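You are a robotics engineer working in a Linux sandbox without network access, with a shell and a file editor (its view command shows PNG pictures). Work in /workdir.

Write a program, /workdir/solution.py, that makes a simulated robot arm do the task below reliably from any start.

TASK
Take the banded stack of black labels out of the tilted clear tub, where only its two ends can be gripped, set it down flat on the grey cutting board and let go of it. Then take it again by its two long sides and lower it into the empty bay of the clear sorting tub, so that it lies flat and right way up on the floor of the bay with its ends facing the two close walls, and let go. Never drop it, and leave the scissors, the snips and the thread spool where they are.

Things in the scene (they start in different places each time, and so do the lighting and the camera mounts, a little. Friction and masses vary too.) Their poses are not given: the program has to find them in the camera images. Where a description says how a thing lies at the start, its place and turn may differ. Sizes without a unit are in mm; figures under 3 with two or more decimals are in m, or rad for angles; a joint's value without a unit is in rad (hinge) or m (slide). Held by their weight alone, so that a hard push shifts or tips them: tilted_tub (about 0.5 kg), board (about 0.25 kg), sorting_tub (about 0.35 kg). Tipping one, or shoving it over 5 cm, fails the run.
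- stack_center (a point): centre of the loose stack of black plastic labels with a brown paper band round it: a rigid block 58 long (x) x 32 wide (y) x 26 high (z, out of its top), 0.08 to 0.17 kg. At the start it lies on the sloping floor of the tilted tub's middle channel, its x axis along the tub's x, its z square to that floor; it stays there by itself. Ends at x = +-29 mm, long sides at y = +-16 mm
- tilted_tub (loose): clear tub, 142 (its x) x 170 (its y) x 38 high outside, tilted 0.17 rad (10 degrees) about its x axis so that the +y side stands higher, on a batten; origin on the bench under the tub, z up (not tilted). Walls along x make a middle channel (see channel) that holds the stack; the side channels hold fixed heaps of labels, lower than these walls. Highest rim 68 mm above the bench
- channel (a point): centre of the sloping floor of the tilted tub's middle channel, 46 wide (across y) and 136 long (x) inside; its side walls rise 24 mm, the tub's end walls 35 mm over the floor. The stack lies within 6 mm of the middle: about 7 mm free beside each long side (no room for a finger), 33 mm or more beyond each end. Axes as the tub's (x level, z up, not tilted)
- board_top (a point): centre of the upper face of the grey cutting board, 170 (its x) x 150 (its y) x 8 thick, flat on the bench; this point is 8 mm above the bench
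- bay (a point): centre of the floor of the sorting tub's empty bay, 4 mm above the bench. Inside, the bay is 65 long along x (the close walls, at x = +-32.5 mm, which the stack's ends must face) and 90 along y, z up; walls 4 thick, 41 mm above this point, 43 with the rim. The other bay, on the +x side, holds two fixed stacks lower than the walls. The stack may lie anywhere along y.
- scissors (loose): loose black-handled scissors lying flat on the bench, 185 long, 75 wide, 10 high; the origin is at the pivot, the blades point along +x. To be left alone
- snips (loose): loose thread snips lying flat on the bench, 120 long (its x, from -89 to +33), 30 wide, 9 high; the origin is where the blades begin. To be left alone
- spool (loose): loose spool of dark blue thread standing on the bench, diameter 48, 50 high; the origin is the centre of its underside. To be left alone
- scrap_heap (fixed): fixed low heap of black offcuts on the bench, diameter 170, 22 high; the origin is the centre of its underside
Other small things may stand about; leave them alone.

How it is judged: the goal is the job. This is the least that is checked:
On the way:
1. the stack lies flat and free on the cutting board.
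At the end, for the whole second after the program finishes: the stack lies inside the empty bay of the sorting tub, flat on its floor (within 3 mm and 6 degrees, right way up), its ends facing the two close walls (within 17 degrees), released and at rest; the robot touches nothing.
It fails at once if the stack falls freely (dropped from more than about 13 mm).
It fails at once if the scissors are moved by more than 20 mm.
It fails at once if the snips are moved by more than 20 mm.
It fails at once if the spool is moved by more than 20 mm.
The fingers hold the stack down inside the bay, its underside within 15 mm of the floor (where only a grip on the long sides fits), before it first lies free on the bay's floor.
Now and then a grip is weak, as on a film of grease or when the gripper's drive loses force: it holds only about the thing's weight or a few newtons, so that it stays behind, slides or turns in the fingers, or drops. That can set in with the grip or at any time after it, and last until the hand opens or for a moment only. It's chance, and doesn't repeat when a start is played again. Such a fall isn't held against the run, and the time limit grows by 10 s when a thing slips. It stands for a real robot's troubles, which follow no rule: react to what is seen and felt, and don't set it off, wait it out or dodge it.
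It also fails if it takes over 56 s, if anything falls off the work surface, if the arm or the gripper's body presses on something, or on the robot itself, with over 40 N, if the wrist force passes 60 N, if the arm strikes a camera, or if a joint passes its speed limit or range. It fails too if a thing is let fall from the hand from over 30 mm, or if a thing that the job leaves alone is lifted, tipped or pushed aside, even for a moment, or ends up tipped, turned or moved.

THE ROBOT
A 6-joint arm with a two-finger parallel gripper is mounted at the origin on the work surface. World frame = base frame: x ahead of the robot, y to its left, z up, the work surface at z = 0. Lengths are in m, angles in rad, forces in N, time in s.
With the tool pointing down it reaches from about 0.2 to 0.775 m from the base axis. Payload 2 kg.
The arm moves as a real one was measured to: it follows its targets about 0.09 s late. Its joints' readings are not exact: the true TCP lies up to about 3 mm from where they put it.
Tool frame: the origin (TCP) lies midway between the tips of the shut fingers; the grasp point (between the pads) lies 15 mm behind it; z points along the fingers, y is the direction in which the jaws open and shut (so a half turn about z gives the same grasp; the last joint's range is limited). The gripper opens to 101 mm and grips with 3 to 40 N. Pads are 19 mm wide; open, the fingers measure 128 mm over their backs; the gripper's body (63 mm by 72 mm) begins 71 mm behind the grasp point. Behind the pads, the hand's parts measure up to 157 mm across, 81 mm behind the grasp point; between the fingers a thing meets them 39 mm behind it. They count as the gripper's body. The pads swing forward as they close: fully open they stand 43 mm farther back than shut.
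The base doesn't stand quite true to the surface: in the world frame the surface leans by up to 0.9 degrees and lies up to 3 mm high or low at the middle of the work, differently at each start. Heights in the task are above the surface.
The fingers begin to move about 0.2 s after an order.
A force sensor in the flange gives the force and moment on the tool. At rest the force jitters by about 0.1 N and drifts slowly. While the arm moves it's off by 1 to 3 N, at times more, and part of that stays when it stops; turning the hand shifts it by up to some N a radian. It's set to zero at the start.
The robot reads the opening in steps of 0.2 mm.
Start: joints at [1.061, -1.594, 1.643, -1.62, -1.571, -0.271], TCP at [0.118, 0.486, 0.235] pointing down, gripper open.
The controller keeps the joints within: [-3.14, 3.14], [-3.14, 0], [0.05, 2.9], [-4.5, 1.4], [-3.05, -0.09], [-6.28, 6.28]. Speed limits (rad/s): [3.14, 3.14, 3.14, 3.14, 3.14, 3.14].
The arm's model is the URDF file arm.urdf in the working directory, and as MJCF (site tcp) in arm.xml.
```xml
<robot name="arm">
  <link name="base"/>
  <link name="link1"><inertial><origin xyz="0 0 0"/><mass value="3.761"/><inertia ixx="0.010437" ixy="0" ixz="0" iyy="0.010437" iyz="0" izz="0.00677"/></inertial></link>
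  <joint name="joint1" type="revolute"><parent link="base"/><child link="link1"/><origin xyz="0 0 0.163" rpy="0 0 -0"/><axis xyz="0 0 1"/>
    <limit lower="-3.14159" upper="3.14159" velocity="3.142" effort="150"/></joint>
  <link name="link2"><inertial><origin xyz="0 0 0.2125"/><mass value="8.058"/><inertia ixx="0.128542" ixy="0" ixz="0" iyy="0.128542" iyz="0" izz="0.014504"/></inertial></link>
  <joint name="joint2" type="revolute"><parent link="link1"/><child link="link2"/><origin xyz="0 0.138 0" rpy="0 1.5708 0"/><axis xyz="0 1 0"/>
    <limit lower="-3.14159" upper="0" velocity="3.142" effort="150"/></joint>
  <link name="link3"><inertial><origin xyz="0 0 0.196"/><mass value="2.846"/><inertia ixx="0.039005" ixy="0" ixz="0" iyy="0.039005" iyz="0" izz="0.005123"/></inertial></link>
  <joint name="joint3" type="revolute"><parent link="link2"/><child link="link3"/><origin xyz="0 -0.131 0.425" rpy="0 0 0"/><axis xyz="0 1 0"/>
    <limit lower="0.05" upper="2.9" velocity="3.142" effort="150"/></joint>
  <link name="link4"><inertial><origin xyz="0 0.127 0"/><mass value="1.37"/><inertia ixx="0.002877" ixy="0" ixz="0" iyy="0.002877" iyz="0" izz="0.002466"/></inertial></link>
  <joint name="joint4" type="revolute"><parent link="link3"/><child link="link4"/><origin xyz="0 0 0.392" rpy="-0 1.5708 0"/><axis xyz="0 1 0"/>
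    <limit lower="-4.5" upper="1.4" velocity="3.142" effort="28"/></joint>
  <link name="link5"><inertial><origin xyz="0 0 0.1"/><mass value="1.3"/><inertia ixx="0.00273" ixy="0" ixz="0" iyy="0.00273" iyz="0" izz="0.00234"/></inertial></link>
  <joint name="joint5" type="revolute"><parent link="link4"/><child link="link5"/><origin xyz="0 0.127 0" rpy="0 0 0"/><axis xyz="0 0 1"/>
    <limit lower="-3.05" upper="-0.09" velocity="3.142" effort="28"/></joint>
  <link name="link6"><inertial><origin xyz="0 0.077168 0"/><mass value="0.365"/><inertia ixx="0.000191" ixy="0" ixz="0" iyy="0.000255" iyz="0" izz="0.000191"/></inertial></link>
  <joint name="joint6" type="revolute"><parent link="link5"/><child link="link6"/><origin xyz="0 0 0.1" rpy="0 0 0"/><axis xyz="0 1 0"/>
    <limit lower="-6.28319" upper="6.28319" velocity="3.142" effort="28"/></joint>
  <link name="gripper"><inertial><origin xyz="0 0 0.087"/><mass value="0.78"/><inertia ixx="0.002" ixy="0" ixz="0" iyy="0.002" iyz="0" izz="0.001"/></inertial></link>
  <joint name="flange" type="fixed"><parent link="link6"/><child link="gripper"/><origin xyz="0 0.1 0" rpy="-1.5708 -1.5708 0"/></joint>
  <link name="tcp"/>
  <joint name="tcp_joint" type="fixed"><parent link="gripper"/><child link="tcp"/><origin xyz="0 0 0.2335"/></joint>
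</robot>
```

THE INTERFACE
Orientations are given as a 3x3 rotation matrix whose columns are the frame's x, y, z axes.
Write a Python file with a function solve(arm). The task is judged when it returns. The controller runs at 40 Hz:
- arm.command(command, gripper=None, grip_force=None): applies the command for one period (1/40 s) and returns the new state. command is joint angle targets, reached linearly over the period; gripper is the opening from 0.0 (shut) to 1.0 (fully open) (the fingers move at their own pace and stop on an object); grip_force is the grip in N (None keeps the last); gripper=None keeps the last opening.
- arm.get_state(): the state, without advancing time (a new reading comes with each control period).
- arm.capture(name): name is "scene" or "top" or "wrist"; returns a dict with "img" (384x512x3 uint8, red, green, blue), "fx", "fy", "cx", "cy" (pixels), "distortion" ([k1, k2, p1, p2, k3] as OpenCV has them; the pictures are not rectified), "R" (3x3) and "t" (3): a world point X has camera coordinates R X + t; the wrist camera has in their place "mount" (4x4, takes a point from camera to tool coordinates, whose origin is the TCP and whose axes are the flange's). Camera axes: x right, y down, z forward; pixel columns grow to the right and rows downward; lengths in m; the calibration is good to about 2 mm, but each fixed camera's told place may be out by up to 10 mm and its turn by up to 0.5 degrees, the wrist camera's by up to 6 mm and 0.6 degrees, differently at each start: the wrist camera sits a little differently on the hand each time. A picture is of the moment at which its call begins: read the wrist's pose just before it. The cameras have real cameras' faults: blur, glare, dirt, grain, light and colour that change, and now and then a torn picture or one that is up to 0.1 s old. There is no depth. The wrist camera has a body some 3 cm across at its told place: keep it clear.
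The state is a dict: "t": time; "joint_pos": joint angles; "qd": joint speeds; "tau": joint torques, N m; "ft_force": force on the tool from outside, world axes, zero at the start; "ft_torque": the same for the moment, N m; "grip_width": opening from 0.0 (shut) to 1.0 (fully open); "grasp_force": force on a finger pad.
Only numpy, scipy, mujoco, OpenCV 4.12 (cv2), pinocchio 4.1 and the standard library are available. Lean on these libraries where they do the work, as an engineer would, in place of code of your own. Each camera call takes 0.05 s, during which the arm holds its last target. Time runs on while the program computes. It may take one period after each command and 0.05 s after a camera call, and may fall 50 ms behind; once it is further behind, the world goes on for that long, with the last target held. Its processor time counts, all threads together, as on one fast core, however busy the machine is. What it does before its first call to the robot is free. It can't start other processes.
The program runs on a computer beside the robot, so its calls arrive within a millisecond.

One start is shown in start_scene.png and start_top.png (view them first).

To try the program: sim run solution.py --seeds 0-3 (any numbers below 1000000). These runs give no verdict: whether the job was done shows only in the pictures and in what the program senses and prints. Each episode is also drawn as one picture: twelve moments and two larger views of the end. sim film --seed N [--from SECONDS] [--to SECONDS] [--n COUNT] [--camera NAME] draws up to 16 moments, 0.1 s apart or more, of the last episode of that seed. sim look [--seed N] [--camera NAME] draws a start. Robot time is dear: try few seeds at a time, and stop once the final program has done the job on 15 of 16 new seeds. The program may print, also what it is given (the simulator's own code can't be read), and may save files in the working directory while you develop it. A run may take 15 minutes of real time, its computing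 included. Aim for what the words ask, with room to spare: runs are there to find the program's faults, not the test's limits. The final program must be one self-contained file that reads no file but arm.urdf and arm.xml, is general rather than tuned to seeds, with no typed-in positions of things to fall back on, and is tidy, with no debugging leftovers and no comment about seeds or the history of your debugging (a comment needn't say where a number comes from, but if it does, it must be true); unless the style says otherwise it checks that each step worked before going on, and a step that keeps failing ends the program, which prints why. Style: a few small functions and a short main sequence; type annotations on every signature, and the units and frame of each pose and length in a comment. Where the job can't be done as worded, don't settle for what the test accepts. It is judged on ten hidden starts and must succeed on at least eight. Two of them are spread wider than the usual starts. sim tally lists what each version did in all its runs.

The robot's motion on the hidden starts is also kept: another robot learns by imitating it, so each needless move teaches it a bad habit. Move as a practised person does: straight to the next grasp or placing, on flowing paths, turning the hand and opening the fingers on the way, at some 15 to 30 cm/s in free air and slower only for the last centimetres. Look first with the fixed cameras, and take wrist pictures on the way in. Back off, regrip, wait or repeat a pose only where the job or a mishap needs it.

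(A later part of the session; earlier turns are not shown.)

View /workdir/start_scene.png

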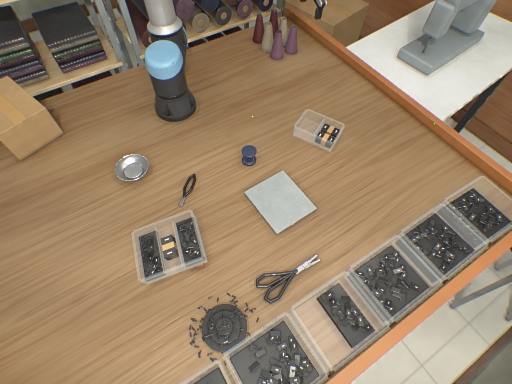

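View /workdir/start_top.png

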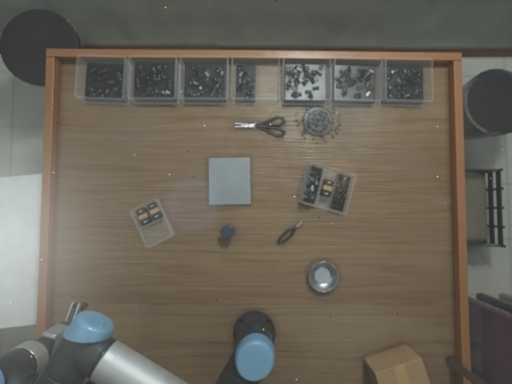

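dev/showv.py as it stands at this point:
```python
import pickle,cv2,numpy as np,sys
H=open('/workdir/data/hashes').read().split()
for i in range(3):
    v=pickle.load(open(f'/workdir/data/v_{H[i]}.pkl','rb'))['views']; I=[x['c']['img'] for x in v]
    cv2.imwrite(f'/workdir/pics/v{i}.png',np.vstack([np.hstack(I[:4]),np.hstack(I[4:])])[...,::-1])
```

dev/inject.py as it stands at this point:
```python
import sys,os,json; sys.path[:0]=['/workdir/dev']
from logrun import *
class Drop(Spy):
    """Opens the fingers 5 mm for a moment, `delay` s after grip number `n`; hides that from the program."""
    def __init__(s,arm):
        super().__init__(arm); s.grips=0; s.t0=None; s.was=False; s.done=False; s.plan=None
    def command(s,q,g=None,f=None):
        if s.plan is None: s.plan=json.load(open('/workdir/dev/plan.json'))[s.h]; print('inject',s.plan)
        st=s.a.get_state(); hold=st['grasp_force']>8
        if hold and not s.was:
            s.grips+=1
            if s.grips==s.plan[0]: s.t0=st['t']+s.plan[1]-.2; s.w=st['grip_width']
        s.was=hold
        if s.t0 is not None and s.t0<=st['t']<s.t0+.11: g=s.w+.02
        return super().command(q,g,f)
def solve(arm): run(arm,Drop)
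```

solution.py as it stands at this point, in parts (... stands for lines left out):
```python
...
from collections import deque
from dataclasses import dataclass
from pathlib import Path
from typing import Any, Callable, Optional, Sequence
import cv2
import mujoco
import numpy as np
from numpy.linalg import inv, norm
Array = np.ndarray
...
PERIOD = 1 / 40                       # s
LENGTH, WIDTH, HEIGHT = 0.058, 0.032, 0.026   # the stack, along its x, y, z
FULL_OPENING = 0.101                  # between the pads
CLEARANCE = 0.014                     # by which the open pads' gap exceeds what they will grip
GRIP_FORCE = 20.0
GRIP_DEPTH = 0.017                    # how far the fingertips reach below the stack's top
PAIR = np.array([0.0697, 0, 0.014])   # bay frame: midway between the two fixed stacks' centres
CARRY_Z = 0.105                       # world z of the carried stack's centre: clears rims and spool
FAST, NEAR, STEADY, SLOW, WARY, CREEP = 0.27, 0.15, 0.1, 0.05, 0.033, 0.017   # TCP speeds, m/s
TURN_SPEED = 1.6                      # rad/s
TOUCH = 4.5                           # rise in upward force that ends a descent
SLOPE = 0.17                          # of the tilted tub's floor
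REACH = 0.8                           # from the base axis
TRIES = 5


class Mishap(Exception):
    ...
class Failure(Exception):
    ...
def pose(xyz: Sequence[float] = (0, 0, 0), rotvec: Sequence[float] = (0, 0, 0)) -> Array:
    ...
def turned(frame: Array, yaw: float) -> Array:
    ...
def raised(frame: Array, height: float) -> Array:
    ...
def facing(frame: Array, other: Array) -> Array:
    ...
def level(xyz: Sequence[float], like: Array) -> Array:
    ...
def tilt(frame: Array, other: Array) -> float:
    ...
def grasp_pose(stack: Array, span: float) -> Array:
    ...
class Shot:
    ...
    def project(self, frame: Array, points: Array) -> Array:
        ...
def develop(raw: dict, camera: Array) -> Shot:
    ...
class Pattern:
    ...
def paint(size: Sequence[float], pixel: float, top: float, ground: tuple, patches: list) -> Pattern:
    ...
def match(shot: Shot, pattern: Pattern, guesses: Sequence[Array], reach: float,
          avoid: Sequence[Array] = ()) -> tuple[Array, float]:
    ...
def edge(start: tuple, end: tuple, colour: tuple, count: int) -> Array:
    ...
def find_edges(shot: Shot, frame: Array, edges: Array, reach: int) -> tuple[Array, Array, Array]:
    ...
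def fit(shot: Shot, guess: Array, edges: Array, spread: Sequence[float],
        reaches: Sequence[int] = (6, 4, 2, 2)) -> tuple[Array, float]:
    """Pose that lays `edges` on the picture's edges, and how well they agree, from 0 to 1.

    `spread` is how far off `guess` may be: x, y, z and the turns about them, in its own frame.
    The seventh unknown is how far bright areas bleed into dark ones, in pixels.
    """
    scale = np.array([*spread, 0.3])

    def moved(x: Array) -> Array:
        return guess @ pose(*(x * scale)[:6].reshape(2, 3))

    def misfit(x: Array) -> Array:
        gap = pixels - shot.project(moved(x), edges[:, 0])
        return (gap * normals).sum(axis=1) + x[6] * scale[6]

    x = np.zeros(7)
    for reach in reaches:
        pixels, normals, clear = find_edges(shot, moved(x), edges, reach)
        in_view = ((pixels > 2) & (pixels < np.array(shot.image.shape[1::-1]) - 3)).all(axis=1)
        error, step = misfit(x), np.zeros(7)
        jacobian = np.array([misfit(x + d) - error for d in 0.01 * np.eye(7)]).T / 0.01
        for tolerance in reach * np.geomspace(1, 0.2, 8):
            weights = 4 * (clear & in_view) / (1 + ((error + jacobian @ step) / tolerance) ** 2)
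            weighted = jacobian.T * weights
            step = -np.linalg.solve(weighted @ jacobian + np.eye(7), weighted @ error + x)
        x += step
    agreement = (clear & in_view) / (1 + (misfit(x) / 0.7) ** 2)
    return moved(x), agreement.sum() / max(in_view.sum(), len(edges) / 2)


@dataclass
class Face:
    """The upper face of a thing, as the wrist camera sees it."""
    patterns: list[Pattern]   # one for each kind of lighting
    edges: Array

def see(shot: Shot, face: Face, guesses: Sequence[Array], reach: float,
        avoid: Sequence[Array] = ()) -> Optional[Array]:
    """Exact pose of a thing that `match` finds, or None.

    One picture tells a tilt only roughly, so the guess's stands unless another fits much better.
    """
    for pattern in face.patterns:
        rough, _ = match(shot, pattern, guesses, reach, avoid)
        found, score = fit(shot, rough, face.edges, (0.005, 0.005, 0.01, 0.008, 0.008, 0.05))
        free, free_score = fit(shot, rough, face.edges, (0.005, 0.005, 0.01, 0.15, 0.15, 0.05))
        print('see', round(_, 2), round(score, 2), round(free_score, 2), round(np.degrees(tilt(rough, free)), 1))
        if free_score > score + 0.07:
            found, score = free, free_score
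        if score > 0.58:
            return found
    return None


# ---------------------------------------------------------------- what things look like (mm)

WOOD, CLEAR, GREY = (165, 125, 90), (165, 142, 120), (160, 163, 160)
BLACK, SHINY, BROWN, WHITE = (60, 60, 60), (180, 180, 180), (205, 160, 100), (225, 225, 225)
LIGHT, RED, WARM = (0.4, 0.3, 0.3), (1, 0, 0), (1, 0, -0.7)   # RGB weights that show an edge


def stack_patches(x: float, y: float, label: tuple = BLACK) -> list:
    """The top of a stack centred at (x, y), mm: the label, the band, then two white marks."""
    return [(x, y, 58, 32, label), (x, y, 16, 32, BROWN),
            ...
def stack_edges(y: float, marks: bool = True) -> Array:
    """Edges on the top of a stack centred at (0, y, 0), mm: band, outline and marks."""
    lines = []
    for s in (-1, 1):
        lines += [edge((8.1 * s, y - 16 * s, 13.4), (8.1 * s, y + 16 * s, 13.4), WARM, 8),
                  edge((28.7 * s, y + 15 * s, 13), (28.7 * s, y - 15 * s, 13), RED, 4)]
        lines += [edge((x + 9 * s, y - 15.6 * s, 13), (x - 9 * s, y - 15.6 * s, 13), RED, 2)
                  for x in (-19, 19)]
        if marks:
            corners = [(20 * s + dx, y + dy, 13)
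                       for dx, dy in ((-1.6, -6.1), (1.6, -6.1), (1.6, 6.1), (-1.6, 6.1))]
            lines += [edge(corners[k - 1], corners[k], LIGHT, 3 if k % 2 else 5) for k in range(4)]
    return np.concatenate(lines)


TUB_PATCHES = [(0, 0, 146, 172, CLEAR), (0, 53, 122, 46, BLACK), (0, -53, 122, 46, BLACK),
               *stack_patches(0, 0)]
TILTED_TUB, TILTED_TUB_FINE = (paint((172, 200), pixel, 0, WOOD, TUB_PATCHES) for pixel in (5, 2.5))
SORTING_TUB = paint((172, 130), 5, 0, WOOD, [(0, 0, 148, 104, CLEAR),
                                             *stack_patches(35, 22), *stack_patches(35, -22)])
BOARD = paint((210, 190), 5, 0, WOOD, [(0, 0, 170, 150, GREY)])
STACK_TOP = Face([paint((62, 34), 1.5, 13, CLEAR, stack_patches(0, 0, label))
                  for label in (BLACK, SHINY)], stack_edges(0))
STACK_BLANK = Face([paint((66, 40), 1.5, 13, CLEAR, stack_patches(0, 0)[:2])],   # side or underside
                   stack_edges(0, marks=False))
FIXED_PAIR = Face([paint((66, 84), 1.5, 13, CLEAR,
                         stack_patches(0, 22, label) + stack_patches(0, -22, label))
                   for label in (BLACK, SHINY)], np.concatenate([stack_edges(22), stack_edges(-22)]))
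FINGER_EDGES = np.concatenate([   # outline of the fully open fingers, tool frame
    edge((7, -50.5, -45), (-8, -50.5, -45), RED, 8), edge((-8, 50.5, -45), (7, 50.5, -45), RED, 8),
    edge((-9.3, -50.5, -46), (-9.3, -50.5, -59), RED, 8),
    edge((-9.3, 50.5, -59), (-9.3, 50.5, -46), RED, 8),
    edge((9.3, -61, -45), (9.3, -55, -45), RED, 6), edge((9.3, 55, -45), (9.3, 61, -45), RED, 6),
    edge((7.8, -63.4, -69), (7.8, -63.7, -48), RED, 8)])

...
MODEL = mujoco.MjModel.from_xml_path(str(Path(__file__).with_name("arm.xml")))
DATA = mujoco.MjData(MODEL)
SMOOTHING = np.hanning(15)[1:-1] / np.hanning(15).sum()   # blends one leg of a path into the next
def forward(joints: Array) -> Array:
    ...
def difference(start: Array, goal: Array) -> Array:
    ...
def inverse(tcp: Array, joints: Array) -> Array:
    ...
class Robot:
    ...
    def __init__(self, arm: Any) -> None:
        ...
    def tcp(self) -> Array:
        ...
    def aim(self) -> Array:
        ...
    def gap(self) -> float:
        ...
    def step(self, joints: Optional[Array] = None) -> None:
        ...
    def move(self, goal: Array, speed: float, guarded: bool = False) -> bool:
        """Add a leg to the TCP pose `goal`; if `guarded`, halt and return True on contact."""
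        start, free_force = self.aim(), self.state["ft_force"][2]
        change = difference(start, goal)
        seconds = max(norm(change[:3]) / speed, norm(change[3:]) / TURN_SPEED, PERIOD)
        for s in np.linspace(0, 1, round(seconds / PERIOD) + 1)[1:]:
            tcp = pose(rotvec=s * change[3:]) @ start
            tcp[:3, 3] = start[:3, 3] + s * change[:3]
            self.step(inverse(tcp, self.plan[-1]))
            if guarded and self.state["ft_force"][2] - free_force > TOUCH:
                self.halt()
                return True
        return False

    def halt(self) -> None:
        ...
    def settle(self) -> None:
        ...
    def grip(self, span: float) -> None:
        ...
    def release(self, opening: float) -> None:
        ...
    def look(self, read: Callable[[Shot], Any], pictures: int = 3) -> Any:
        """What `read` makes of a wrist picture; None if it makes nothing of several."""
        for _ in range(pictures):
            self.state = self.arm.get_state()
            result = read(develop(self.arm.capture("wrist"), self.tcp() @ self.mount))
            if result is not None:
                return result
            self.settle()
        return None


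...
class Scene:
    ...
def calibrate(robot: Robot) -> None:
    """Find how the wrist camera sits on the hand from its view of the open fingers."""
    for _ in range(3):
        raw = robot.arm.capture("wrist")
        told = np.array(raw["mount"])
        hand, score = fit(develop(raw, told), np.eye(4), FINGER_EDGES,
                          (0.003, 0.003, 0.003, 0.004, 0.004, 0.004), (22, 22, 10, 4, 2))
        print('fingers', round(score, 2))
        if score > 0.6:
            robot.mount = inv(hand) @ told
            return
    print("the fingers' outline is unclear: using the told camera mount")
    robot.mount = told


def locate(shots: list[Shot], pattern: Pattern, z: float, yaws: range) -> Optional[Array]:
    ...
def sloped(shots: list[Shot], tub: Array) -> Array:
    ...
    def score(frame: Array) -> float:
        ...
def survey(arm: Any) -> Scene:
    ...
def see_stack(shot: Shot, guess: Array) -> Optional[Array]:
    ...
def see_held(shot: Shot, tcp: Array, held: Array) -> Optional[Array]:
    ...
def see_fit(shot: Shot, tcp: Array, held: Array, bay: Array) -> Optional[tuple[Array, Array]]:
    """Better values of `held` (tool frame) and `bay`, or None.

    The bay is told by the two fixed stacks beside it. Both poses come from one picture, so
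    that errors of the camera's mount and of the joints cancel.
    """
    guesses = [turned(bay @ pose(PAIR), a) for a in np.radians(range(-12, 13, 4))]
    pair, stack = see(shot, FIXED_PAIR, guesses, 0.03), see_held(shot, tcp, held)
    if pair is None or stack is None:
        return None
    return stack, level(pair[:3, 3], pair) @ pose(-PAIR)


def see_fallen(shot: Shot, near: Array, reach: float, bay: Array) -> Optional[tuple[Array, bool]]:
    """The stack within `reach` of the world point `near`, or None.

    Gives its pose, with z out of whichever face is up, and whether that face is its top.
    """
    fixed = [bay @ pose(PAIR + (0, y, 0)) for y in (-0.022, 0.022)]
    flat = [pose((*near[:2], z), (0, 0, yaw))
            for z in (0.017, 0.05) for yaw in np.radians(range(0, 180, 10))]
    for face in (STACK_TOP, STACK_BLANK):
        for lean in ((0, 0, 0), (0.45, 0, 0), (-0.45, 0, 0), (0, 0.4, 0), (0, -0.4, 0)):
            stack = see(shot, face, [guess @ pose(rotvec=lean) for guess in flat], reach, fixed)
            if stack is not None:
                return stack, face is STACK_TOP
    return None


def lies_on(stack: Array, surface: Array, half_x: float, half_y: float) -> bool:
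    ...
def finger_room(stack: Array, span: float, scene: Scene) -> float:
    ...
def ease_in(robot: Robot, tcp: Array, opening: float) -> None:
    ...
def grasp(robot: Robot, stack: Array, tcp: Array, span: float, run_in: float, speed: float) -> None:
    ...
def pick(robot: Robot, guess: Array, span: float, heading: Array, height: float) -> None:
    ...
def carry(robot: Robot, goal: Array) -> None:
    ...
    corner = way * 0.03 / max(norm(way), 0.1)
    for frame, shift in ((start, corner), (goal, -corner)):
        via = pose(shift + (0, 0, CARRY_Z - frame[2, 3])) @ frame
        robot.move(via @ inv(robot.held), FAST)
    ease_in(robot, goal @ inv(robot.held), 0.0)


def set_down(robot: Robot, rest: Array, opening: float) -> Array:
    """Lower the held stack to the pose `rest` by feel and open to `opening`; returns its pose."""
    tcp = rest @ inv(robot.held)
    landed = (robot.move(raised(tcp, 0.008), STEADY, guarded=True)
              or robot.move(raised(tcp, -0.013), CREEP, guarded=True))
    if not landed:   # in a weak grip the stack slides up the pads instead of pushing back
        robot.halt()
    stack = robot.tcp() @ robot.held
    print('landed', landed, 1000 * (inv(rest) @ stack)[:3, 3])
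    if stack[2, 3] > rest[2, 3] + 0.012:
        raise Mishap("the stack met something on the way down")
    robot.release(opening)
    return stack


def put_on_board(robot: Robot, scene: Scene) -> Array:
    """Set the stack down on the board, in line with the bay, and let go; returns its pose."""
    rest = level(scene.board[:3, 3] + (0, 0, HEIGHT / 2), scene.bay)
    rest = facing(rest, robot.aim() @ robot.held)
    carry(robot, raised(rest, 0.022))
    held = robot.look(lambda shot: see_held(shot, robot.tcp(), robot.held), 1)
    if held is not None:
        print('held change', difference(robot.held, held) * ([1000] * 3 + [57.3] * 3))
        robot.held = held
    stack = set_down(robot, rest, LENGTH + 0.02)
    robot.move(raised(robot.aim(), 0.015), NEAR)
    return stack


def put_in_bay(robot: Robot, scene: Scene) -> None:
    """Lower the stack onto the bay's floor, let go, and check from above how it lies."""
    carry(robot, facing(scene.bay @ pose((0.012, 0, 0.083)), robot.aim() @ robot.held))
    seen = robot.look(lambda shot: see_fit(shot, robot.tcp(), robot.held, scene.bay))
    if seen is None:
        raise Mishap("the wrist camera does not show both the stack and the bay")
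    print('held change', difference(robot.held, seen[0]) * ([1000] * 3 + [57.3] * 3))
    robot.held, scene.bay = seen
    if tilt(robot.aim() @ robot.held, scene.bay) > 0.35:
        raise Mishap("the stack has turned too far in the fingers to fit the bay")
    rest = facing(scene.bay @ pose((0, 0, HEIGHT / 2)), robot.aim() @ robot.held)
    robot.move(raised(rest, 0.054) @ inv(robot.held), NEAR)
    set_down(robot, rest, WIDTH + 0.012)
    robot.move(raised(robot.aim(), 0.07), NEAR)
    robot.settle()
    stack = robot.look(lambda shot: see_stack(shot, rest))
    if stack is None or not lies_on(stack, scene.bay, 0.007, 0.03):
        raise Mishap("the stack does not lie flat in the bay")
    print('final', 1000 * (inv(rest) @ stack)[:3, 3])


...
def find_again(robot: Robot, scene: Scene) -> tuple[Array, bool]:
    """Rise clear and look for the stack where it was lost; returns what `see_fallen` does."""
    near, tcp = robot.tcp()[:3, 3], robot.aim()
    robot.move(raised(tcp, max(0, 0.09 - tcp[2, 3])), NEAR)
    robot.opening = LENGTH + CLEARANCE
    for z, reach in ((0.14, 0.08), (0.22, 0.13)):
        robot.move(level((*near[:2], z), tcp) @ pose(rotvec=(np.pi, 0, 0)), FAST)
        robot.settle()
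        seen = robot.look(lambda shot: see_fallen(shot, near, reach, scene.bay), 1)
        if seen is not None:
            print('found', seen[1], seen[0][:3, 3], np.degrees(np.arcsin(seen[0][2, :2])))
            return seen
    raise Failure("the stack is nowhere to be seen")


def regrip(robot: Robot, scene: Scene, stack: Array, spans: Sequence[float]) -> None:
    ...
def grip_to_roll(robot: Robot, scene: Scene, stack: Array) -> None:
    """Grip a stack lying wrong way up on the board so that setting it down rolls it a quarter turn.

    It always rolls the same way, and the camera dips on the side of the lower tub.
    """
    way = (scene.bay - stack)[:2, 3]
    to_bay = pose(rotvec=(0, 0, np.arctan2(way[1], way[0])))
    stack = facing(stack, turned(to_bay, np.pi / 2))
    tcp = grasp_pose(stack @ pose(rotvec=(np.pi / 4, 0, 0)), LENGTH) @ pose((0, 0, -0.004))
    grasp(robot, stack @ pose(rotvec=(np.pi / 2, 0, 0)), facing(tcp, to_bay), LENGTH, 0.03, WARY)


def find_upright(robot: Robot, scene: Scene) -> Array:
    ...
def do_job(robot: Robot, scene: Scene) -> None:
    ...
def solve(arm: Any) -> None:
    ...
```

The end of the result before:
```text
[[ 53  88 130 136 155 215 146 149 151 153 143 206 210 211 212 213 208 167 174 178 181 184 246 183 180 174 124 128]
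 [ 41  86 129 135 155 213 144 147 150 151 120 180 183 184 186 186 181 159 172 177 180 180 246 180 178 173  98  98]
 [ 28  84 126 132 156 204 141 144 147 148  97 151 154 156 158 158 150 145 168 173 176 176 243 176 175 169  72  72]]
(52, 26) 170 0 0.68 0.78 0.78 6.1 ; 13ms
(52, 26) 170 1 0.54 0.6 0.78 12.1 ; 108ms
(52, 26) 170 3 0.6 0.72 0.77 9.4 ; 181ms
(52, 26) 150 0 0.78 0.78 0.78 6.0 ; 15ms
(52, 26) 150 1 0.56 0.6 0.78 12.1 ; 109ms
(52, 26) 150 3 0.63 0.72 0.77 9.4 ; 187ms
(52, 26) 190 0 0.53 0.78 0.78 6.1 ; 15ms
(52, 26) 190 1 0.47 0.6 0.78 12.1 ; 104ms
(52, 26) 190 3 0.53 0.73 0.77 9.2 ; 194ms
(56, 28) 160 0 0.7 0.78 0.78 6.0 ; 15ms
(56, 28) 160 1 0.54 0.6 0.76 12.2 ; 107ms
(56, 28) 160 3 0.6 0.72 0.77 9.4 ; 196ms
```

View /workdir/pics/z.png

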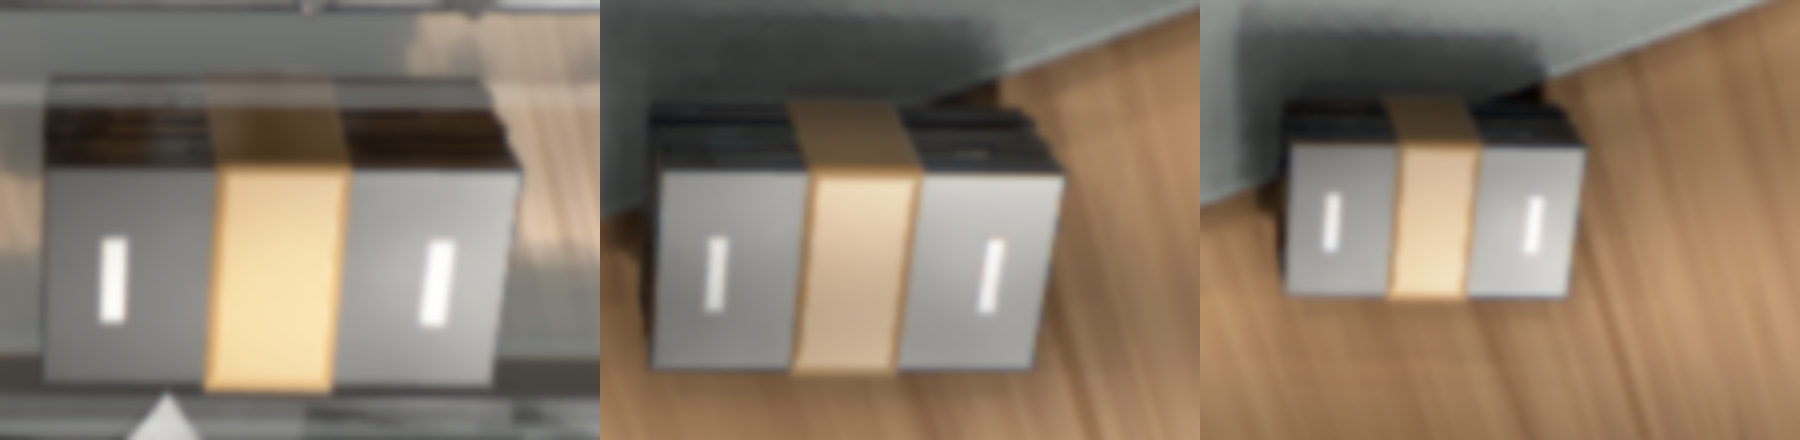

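```bash
cd /workdir; python - <<'E'
s=open('solution.py').read()
def rep(a,b):
    global s
    assert s.count(a)==1,a
    s=s.replace(a,b)
def between(a,b,new):
    global s
    i=s.index(a); j=s.index(b,i) if b else len(s); s=s[:i]+new+s[j:]
rep("(180, 180, 180), (205, 160, 100)","(140, 140, 140), (210, 168, 115)")
rep('''    patterns: list[Pattern]   # one for each kind of lighting
    edges: Array
''','''    patterns: list[Pattern]   # plain, and in glare
    edges: Array
    tilts: bool = False       # whether its tilt is to be measured
''')
between("        free, free_score = fit(","        if score > 0.58",'''        if face.tilts:
            free, free_score = fit(shot, rough, face.edges, (0.005, 0.005, 0.01, 0.15, 0.15, 0.05))
            if free_score > score + 0.07:
                found, score = free, free_score
        print('see', round(_, 2), round(score, 2), round(np.degrees(tilt(rough, found)), 1))
''')
between("STACK_TOP = ","FINGER_EDGES",'''STACK_TOP = Face([paint((62, 34), 1.5, 13, CLEAR, stack_patches(0, 0)),
                  paint((52, 26), 1.5, 13, SHINY, stack_patches(0, 0, SHINY))],
                 stack_edges(0), tilts=True)
STACK_BLANK = Face([paint((66, 40), 1.5, 13, CLEAR, stack_patches(0, 0)[:2])],   # side or underside
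                   stack_edges(0, marks=False))
FIXED_PAIR = Face([paint(size, 1.5, 13, ground,
                         stack_patches(0, 22, label) + stack_patches(0, -22, label))
                   for size, ground, label in (((66, 84), CLEAR, BLACK), ((52, 70), SHINY, SHINY))],
                  np.concatenate([stack_edges(22), stack_edges(-22)]))
''')
rep('''    if pair is None or stack is None:
        return None
    return stack, level(pair[:3, 3], pair) @ pose(-PAIR)
''','''    return None if pair is None or stack is None else (stack, pair @ pose(-PAIR))
''')
between("    flat = [pose(","    return None\n",'''    headings = [pose((*near[:2], 0), (0, 0, yaw)) for yaw in np.radians(range(0, 180, 10))]
    flat = [raised(heading, z) for heading in headings for z in (0.017, 0.05)]
    leaning = [[heading @ pose((0, 0, 0.035), lean) for heading in headings]
               for lean in ((0.45, 0, 0), (-0.45, 0, 0), (0, 0.4, 0), (0, -0.4, 0))]
    for face, guesses in [(STACK_TOP, g) for g in (flat, *leaning)] + [(STACK_BLANK, flat)]:
        stack = see(shot, face, guesses, reach, fixed)
        if stack is not None:
            return stack, face is STACK_TOP
''')
open('solution.py','w').write(s)
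import json
H=open('/workdir/data/hashes').read().split()
json.dump({H[10]:[1,.33],H[11]:[1,.75],H[12]:[1,1.2],H[14]:[1,.6],H[15]:[2,1.1],H[16]:[2,2.55]},open('/workdir/dev/plan.json','w'))
E
python dev/tfall.py | tail -n 12 | cut -c1-260; sim run dev/inject.py --seeds 10,11,12 | grep -v -e locate -e '^    see' -e slope -e fingers\ 0
```

```text
c9566f tub 0.9 0.9 0.3 ; 13ms | held 0.87 0.84 3.1 ; 5ms | fit 0.77 0.89 0.2 ; 0.65 0.73 0.1 ; 18ms
c71a45 tub 0.81 0.85 0.2 ; 13ms 
   fallen 0.63 0.45 11.3 ; 0.5 0.45 11.3 ; 0.66 0.4 0.3 ; 0.5 0.41 0.3 ; 0.69 0.34 0.1 ; 0.51 0.39 0.2 ; 0.59 0.36 0.3 ; 0.48 0.36 0.2 ; 0.64 0.43 19.0 ; 0.49 0.36 0.1 ; 0.58 0.36 0.0 ; 735ms None

   fallen 0.68 0.4 0.1 ; 0.52 0.39 0.0 ; 0.71 0.38 0.2 ; 0.52 0.38 0.2 ; 0.74 0.35 0.1 ; 0.53 0.34 0.1 ; 0.63 0.37 0.3 ; 0.5 0.37 0.3 ; 0.66 0.45 16.4 ; 0.51 0.35 0.2 ; 0.63 0.73 0.0 ; 702ms (False, array([0.358, 0.185, 0.012]), array([-0.001,  0.   ]))
adb1a8 tub 0.56 0.78 0.2 ; 15ms 
   fallen 0.52 0.09 0.0 ; 0.56 0.78 12.1 ; 204ms (True, array([ 0.515, -0.109,  0.022]), array([ 0.063, -0.2  ]))

   fallen 0.44 0.16 0.0 ; 0.63 0.72 0.1 ; 200ms (True, array([ 0.514, -0.112,  0.019]), array([ 0.001, -0.001]))
4b99c8 tub 0.88 0.81 0.2 ; 14ms | held 0.7 0.74 2.9 ; 4ms | fit 0.75 0.88 0.1 ; 0.66 0.71 0.2 ; 17ms
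f2a4fc tub 0.95 0.9 0.2 ; 13ms 
   fallen 0.86 0.86 0.0 ; 100ms (True, array([0.592, 0.141, 0.015]), array([0.001, 0.   ]))
seed 10: ran (17.33 s, 0.48 s of it while the program computed)
  peaks (forces smoothed over 0.04 s; joint_speed as a share of its limit): {'wrist_N': 13.69, 'joint_speed': 0.55}
  printed:
    inject [1, 0.33]
    pick [0.536 0.328 0.032] [0.238 9.724]
    4.2 s: the stack slipped out of the fingers
    found True [0.532 0.323 0.034] [-0.006 -0.029]
    held change [ 2.419 -0.422  0.498  1.027 10.646 -0.02 ]
    landed True [ 0.102 -0.248  4.125]
    pick [0.441 0.08  0.027] [-0.103 -0.105]
    held change [-0.633 -0.213  2.069  0.122 -0.25   0.051]
    landed True [ 0.046 -0.076  2.016]
    final [ 0.233 -0.474  1.857]
    done: the stack lies flat in the bay
    log 4b99c8_22097
seed 11: ran (23.43 s, 1.81 s of it while the program computed)
  peaks (forces smoothed over 0.04 s; joint_speed as a share of its limit): {'wrist_N': 18.24, 'joint_speed': 0.75}
  printed:
    inject [1, 0.75]
    pick [0.382 0.343 0.026] [0.006 9.739]
    4.2 s: the stack slipped out of the fingers
    found False [0.378 0.202 0.015] [-0.013  0.034]
    landed True [-0.111  0.012  3.912]
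    found False [ 0.422 -0.056  0.025] [-0.154  0.025]
    held change [ 4.083 -0.086  0.245  0.076 -0.118 -0.301]
    landed True [-0.061 -0.002 -3.544]
    found True [ 0.422 -0.056  0.019] [-0.046 -0.059]
    stopped: the path leaves the arm's reach
    log c71a45_22103
seed 12: ran (20.56 s, 0.46 s of it while the program computed)
  peaks (forces smoothed over 0.04 s; joint_speed as a share of its limit): {'wrist_N': 16.29, 'joint_speed': 0.53}
  printed:
    inject [1, 1.2]
    pick [ 0.434 -0.353  0.034] [-0.066  9.712]
    6.7 s: the stack slipped out of the fingers
    found True [ 0.512 -0.113  0.018] [0.075 0.08 ]
    held change [-0.219  0.192  1.078 -0.357  0.26   0.158]
    landed True [-0.059 -0.023  3.734]
    pick [ 0.526 -0.021  0.023] [0.106 0.043]
    held change [-0.063  0.383 -0.683  0.048 -0.079  0.218]
    landed True [ 0.122  0.01  -6.331]
    final [-0.008  0.703  0.281]
    done: the stack lies flat in the bay
    log adb1a8_22105
seed 10 drawn, picture: /workdir/pics/film_40_10.png
seed 11 drawn, picture: /workdir/pics/film_40_11.png
seed 12 drawn, picture: /workdir/pics/film_40_12.png
3 run
```

```bash
cd /workdir; python - <<'E'
import pickle,numpy as np
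np.set_printoptions(precision=2,suppress=True)
log,_=pickle.load(open('data/r_c71a45_22103.pkl','rb'))
for s,q,g in log[::25]+log[-3:]: print(round(s['t'],1),q,round(s['grip_width']*101))
E
python dev/plot.py c71a45_22103 adb1a8_22105
```

View /workdir/pics/p.png

View /workdir/pics/film_40_11.png

```text
0.6 [ 1.06 -1.59  1.64 -1.62 -1.57 -0.27] 101
1.2 [ 0.77 -1.7   1.89 -1.83 -1.53 -0.55] 101
1.8 [ 0.39 -1.66  2.06 -2.06 -1.44 -0.91] 101
2.5 [ 0.36 -1.57  2.11 -2.21 -1.43 -0.94] 72
3.1 [ 0.38 -1.45  2.15 -2.38 -1.44 -0.91] 72
3.8 [ 0.33 -1.58  2.1  -2.19 -1.43 -0.97] 58
4.4 [ 0.04 -1.72  2.14 -2.02 -1.48 -1.22] 29
5.7 [ 0.23 -1.66  1.96 -1.86 -1.57 -1.03] 72
6.3 [ 0.18 -1.64  2.15 -2.08 -1.57 -1.09] 72
6.9 [ 0.17 -1.6   2.22 -2.18 -1.57 -1.11] 72
7.6 [ 0.17 -1.57  2.25 -2.25 -1.57 -1.11] 72
8.2 [ 0.17 -1.58  2.24 -2.23 -1.57 -1.11] 58
8.8 [-0.07 -1.74  2.16 -1.98 -1.57 -1.33] 58
9.4 [-0.43 -1.67  2.17 -2.07 -1.57 -1.63] 58
10.1 [-0.45 -1.61  2.22 -2.18 -1.57 -1.66] 58
10.7 [-0.45 -1.58  2.25 -2.24 -1.57 -1.66] 58
11.4 [-0.45 -1.59  2.24 -2.22 -1.57 -1.66] 78
12.0 [-0.45 -1.73  2.06 -1.9  -1.57 -1.66] 72
13.4 [-0.48 -1.82  2.14 -1.99 -1.54 -1.94] 72
14.0 [-0.82 -2.04  2.48 -2.26 -1.17 -3.19] 72
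14.6 [-1.1  -1.82  2.46 -1.98 -0.89 -4.62] 72
15.2 [-1.02 -1.48  2.21 -1.76 -0.97 -5.54] 72
15.9 [-0.99 -1.46  2.24 -1.83 -0.96 -5.51] 72
16.5 [-1.01 -1.47  2.22 -1.78 -0.97 -5.53] 58
17.1 [-0.69 -1.73  2.14 -1.89 -1.33 -5.05] 58
17.7 [ 0.   -1.41  1.97 -1.82 -2.23 -4.23] 58
18.4 [ 0.05 -1.26  2.   -1.93 -2.28 -4.15] 58
19.0 [ 0.05 -1.22  2.02 -1.97 -2.27 -4.15] 58
19.7 [ 0.05 -1.22  2.02 -1.98 -2.27 -4.15] 78
20.3 [ 0.05 -1.35  1.95 -1.79 -2.27 -4.16] 78
20.9 [-0.46 -1.74  2.03 -1.85 -1.58 -4.8 ] 72
21.7 [-0.46 -1.72  2.08 -1.92 -1.57 -5.27] 46
22.1 [-0.46 -1.69  2.14 -2.03 -1.57 -5.94] 46
22.1 [-0.46 -1.68  2.14 -2.03 -1.57 -5.98] 46
22.1 [-0.46 -1.68  2.15 -2.04 -1.57 -6.02] 46
```

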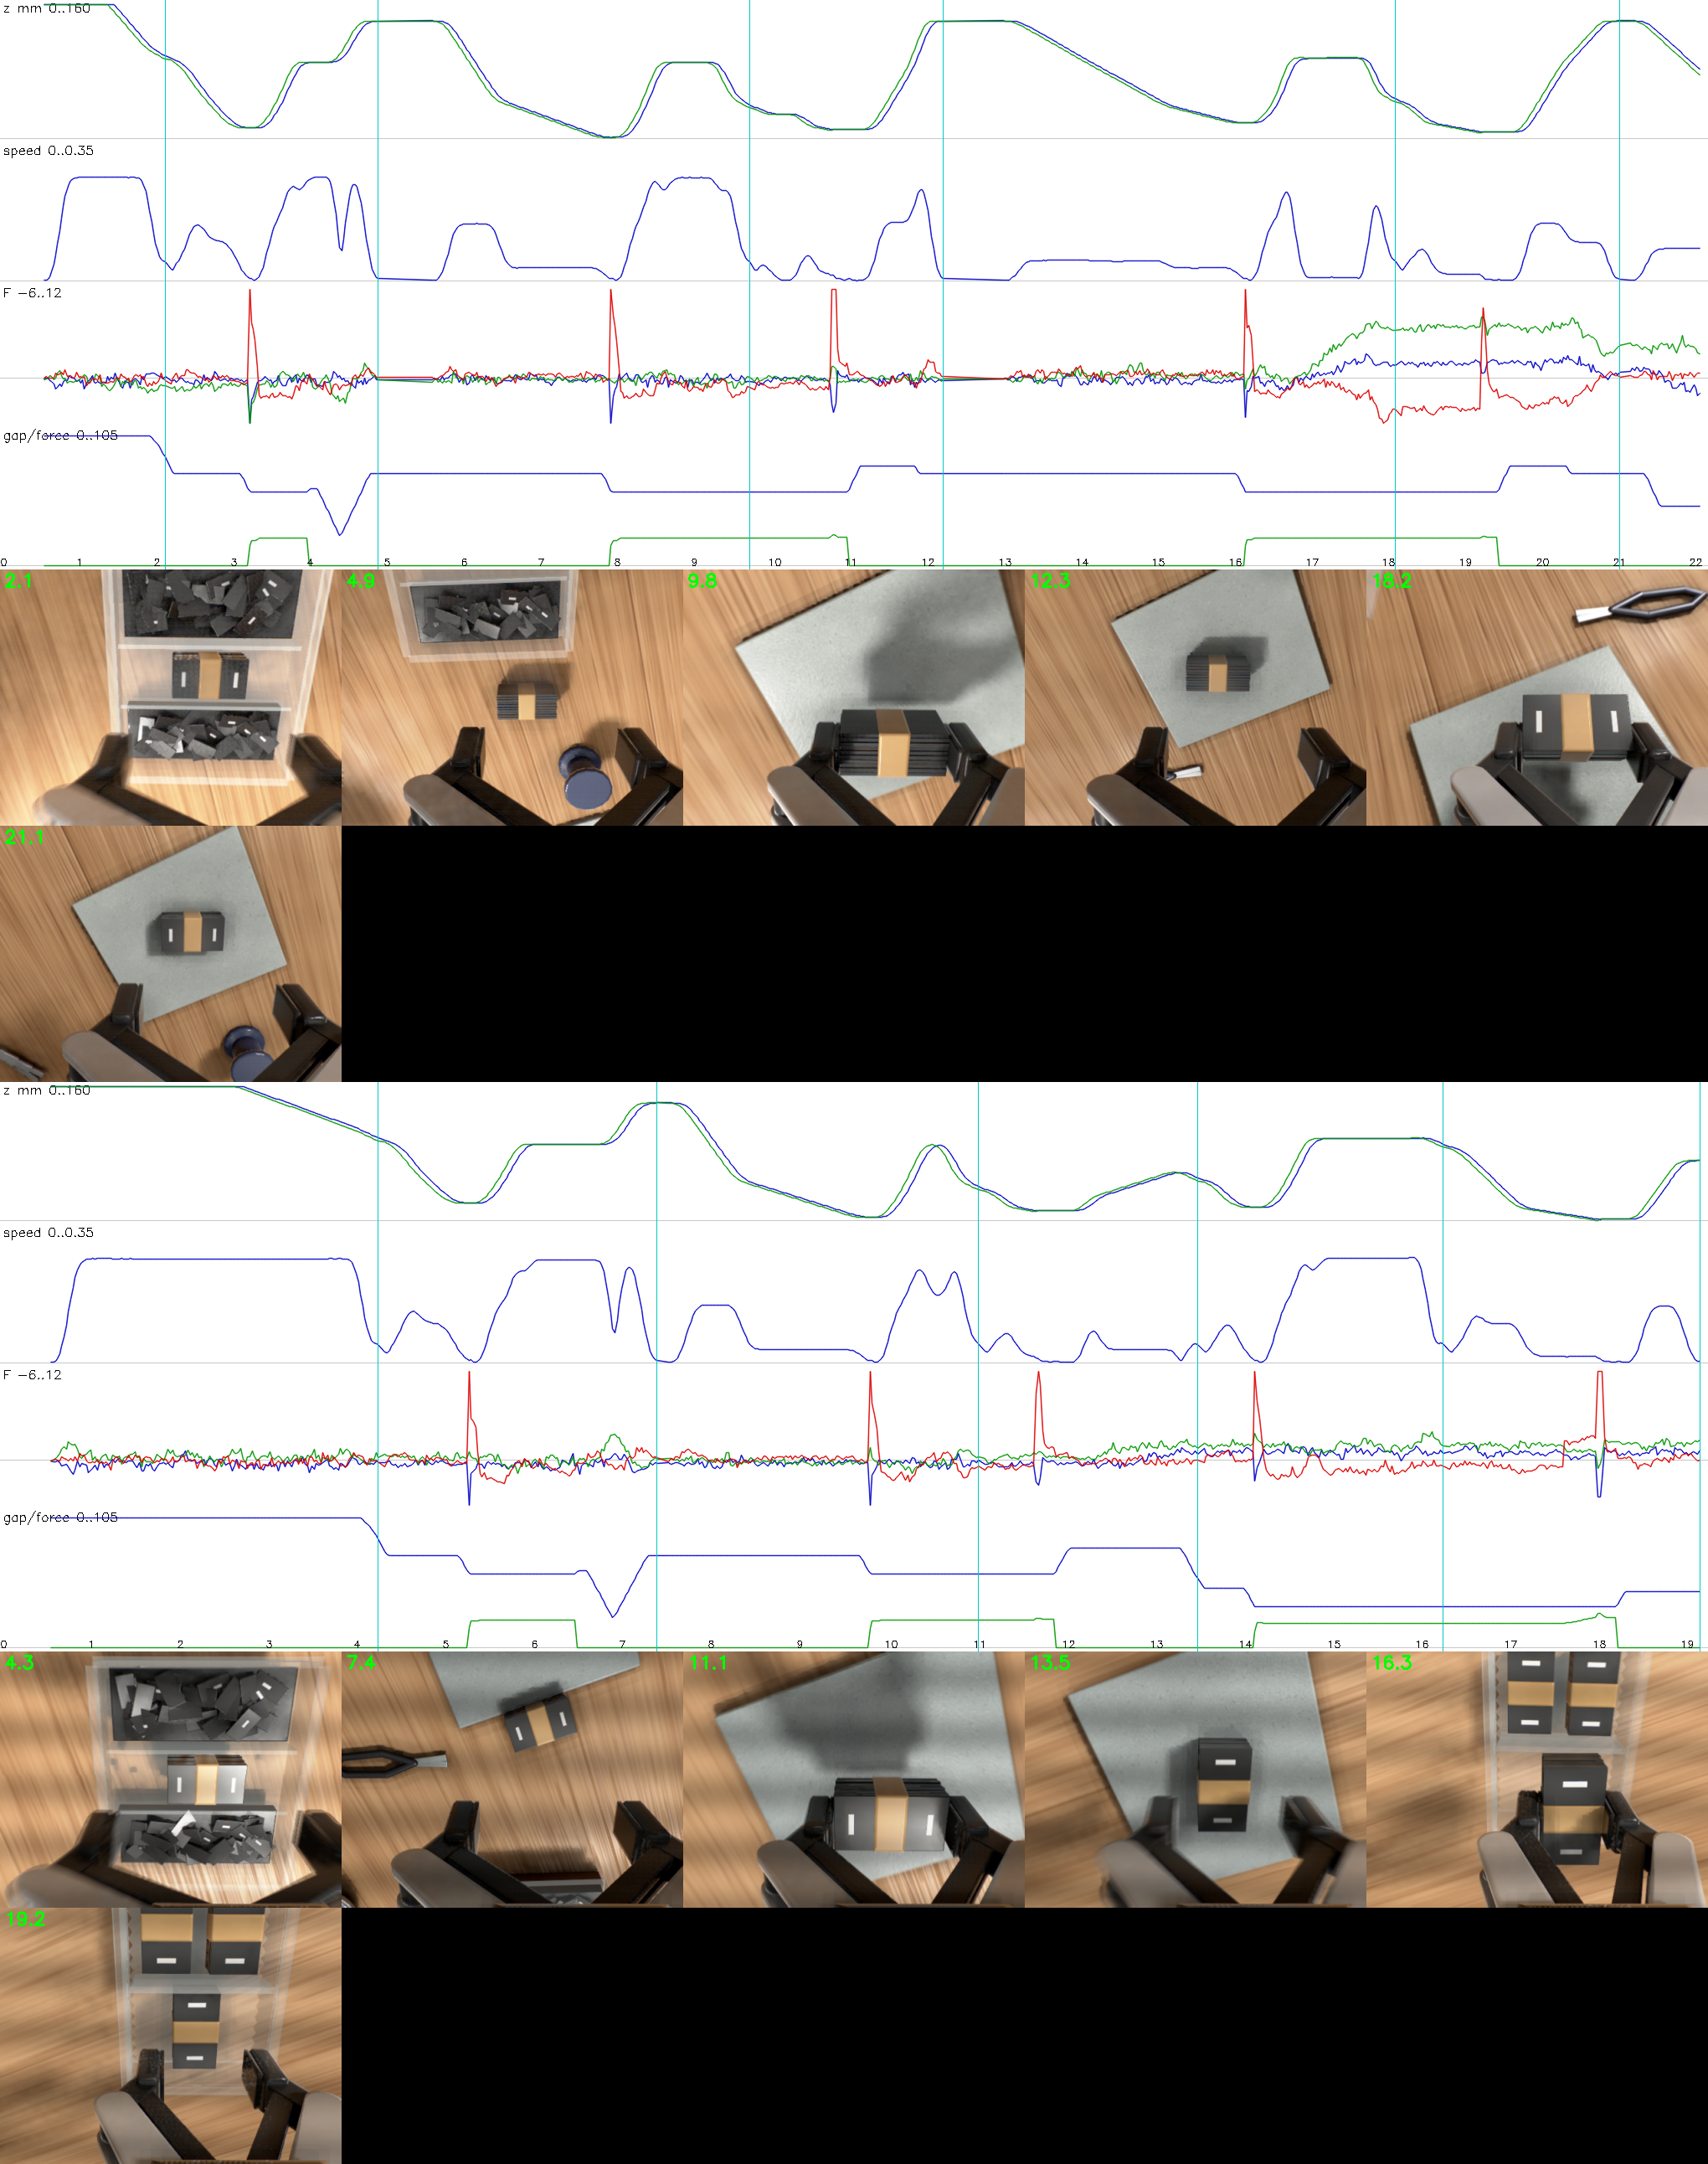

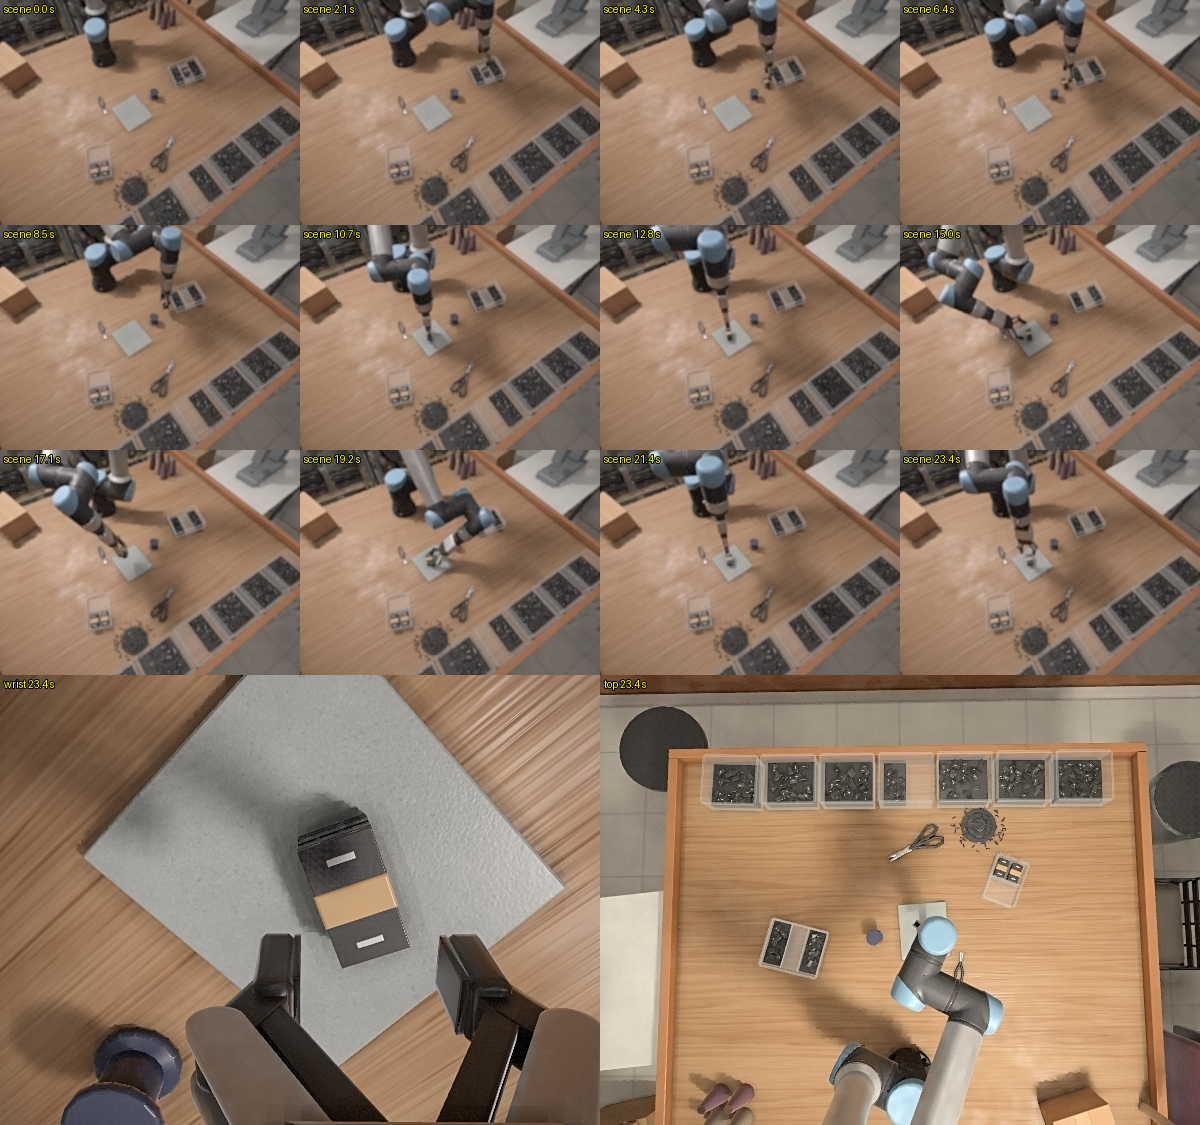

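```bash
cd /workdir; python - <<'E'
s=open('solution.py').read()
def rep(a,b):
    global s
    assert s.count(a)==1,a
    s=s.replace(a,b)
rep('''    tcp = grasp_pose(stack @ pose(rotvec=(np.pi / 4''','''    if robot.aim()[:3, 0] @ to_bay[:3, 0] < 0:   # a half turn: go the way that unwinds again later
        robot.move(hand_down(robot.aim()[:3, 3], scene.bay), FAST)
    tcp = grasp_pose(stack @ pose(rotvec=(np.pi / 4''')
rep("level((*near[:2], z), tcp) @ pose(rotvec=(np.pi, 0, 0))","hand_down((*near[:2], z), tcp)")
rep('''def tilt(''','''def hand_down(xyz: Sequence[float], like: Array) -> Array:
    """TCP pose pointing straight down at the world point `xyz`, with the heading of `like`."""
    return level(xyz, like) @ pose(rotvec=(np.pi, 0, 0))


def tilt(''')
rep('''            self.step(inverse(tcp, self.plan[-1]))
''','''            last, joints = self.plan[-1], inverse(tcp, self.plan[-1])
            periods = 1 + int(abs(joints - last).max() / (JOINT_SPEED * PERIOD))
            for between in np.linspace(last, joints, periods + 1)[1:]:
                self.step(between)
''')
rep("TURN_SPEED = 1.6                      # rad/s","TURN_SPEED, JOINT_SPEED = 1.6, 2.4    # of the hand, and of any joint; rad/s")
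rep('''def set_down(robot: Robot, rest: Array, opening: float) -> Array:
    """Lower the held stack to the pose `rest` by feel and open to `opening`; returns its pose."""''','''def set_down(robot: Robot, rest: Array, doubt: float, opening: float) -> Array:
    """Lower the held stack by feel to the pose `rest` and open to `opening`; returns its pose.

    The true surface may be up to `doubt` lower. The arm trails the planned path by 5 mm.
    """''')
rep("raised(tcp, -0.013)","raised(tcp, -doubt - 0.005)")
rep("set_down(robot, rest, LENGTH + 0.02)","set_down(robot, rest, 0.009, LENGTH + 0.02)")
rep("set_down(robot, rest, WIDTH + 0.012)","set_down(robot, rest, 0.004, WIDTH + 0.012)")
open('solution.py','w').write(s)
E
sim run dev/inject.py --seeds 11,14,15,16 | grep -v -e locate -e '^    see' -e slope -e fingers\ 0
```

```text
seed 11: ran (37.69 s, 2.69 s of it while the program computed)
  peaks (forces smoothed over 0.04 s; joint_speed as a share of its limit): {'wrist_N': 11.99, 'joint_speed': 0.51}
  printed:
    inject [1, 0.75]
    pick [0.382 0.343 0.026] [0.031 9.766]
    4.2 s: the stack slipped out of the fingers
    found False [0.377 0.197 0.009] [-0.055  0.012]
    landed True [ 0.099 -0.01  -2.144]
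    found False [ 0.421 -0.059  0.019] [-0.093  0.005]
    landed True [-0.029 -0.027 -0.395]
    found False [ 0.421 -0.057  0.024] [-0.071 -0.004]
    held change [ 0.901 -0.051  2.023  0.092 -0.119 -0.329]
    landed True [ 0.019 -0.055 -3.713]
    found True [ 0.422 -0.056  0.02 ] [-0.047 -0.107]
    held change [-0.547  0.069  1.786 -0.032 -0.15  -0.216]
    landed True [-0.008  0.011  2.179]
    final [0.198 0.247 2.121]
    done: the stack lies flat in the bay
    log c71a45_22189
seed 14: ran (11.22 s, 2.45 s of it while the program computed)
  peaks (forces smoothed over 0.04 s; joint_speed as a share of its limit): {'wrist_N': 5.42, 'joint_speed': 0.39}
  printed:
    inject [1, 0.6]
    pick [ 0.451 -0.173  0.033] [-0.085  9.715]
    5.6 s: the stack slipped out of the fingers
    stopped: the stack is nowhere to be seen
    log 5972f5_22155
seed 15: ran (20.57 s, 2.89 s of it while the program computed)
  peaks (forces smoothed over 0.04 s; joint_speed as a share of its limit): {'wrist_N': 13.46, 'joint_speed': 0.51}
  printed:
    inject [2, 1.1]
    pick [0.475 0.222 0.032] [-0.113  9.56 ]
    held change [0.709 0.295 0.743 0.131 0.335 0.046]
    landed True [ 0.068 -0.045 -1.975]
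    pick [ 0.499 -0.086  0.02 ] [-0.107  0.227]
    10.4 s: the stack slipped out of the fingers
    found True [ 0.532 -0.257  0.064] [-23.553 -23.435]
    14.7 s: no firm grip (the fingers stopped at -0 mm)
    stopped: the stack is nowhere to be seen
    log 92e624_22167
seed 16: stopped at 13.64 s: the force at the wrist passed 60 N (13.64 s, 0.51 s of it while the program computed)
  peaks (forces smoothed over 0.04 s; joint_speed as a share of its limit): {'wrist_N': 61.89, 'joint_speed': 0.51}
  printed:
    inject [2, 2.55]
    pick [ 0.604 -0.356  0.037] [0.183 9.641]
    held change [-0.102  0.026  0.893  0.087 -0.018  0.048]
    landed True [-0.124  0.09   4.557]
    pick [ 0.563 -0.016  0.027] [-0.082  0.038]
    held change [-0.784  0.237  2.292 -0.055 -0.427  0.147]
    13.6 s: the stack slipped out of the fingers
    log 9bfaf4_22161
seed 11 drawn, picture: /workdir/pics/film_44_11.png
seed 14 drawn, picture: /workdir/pics/film_44_14.png
seed 15 drawn, picture: /workdir/pics/film_44_15.png
seed 16 drawn, picture: /workdir/pics/film_44_16.png
4 run
```

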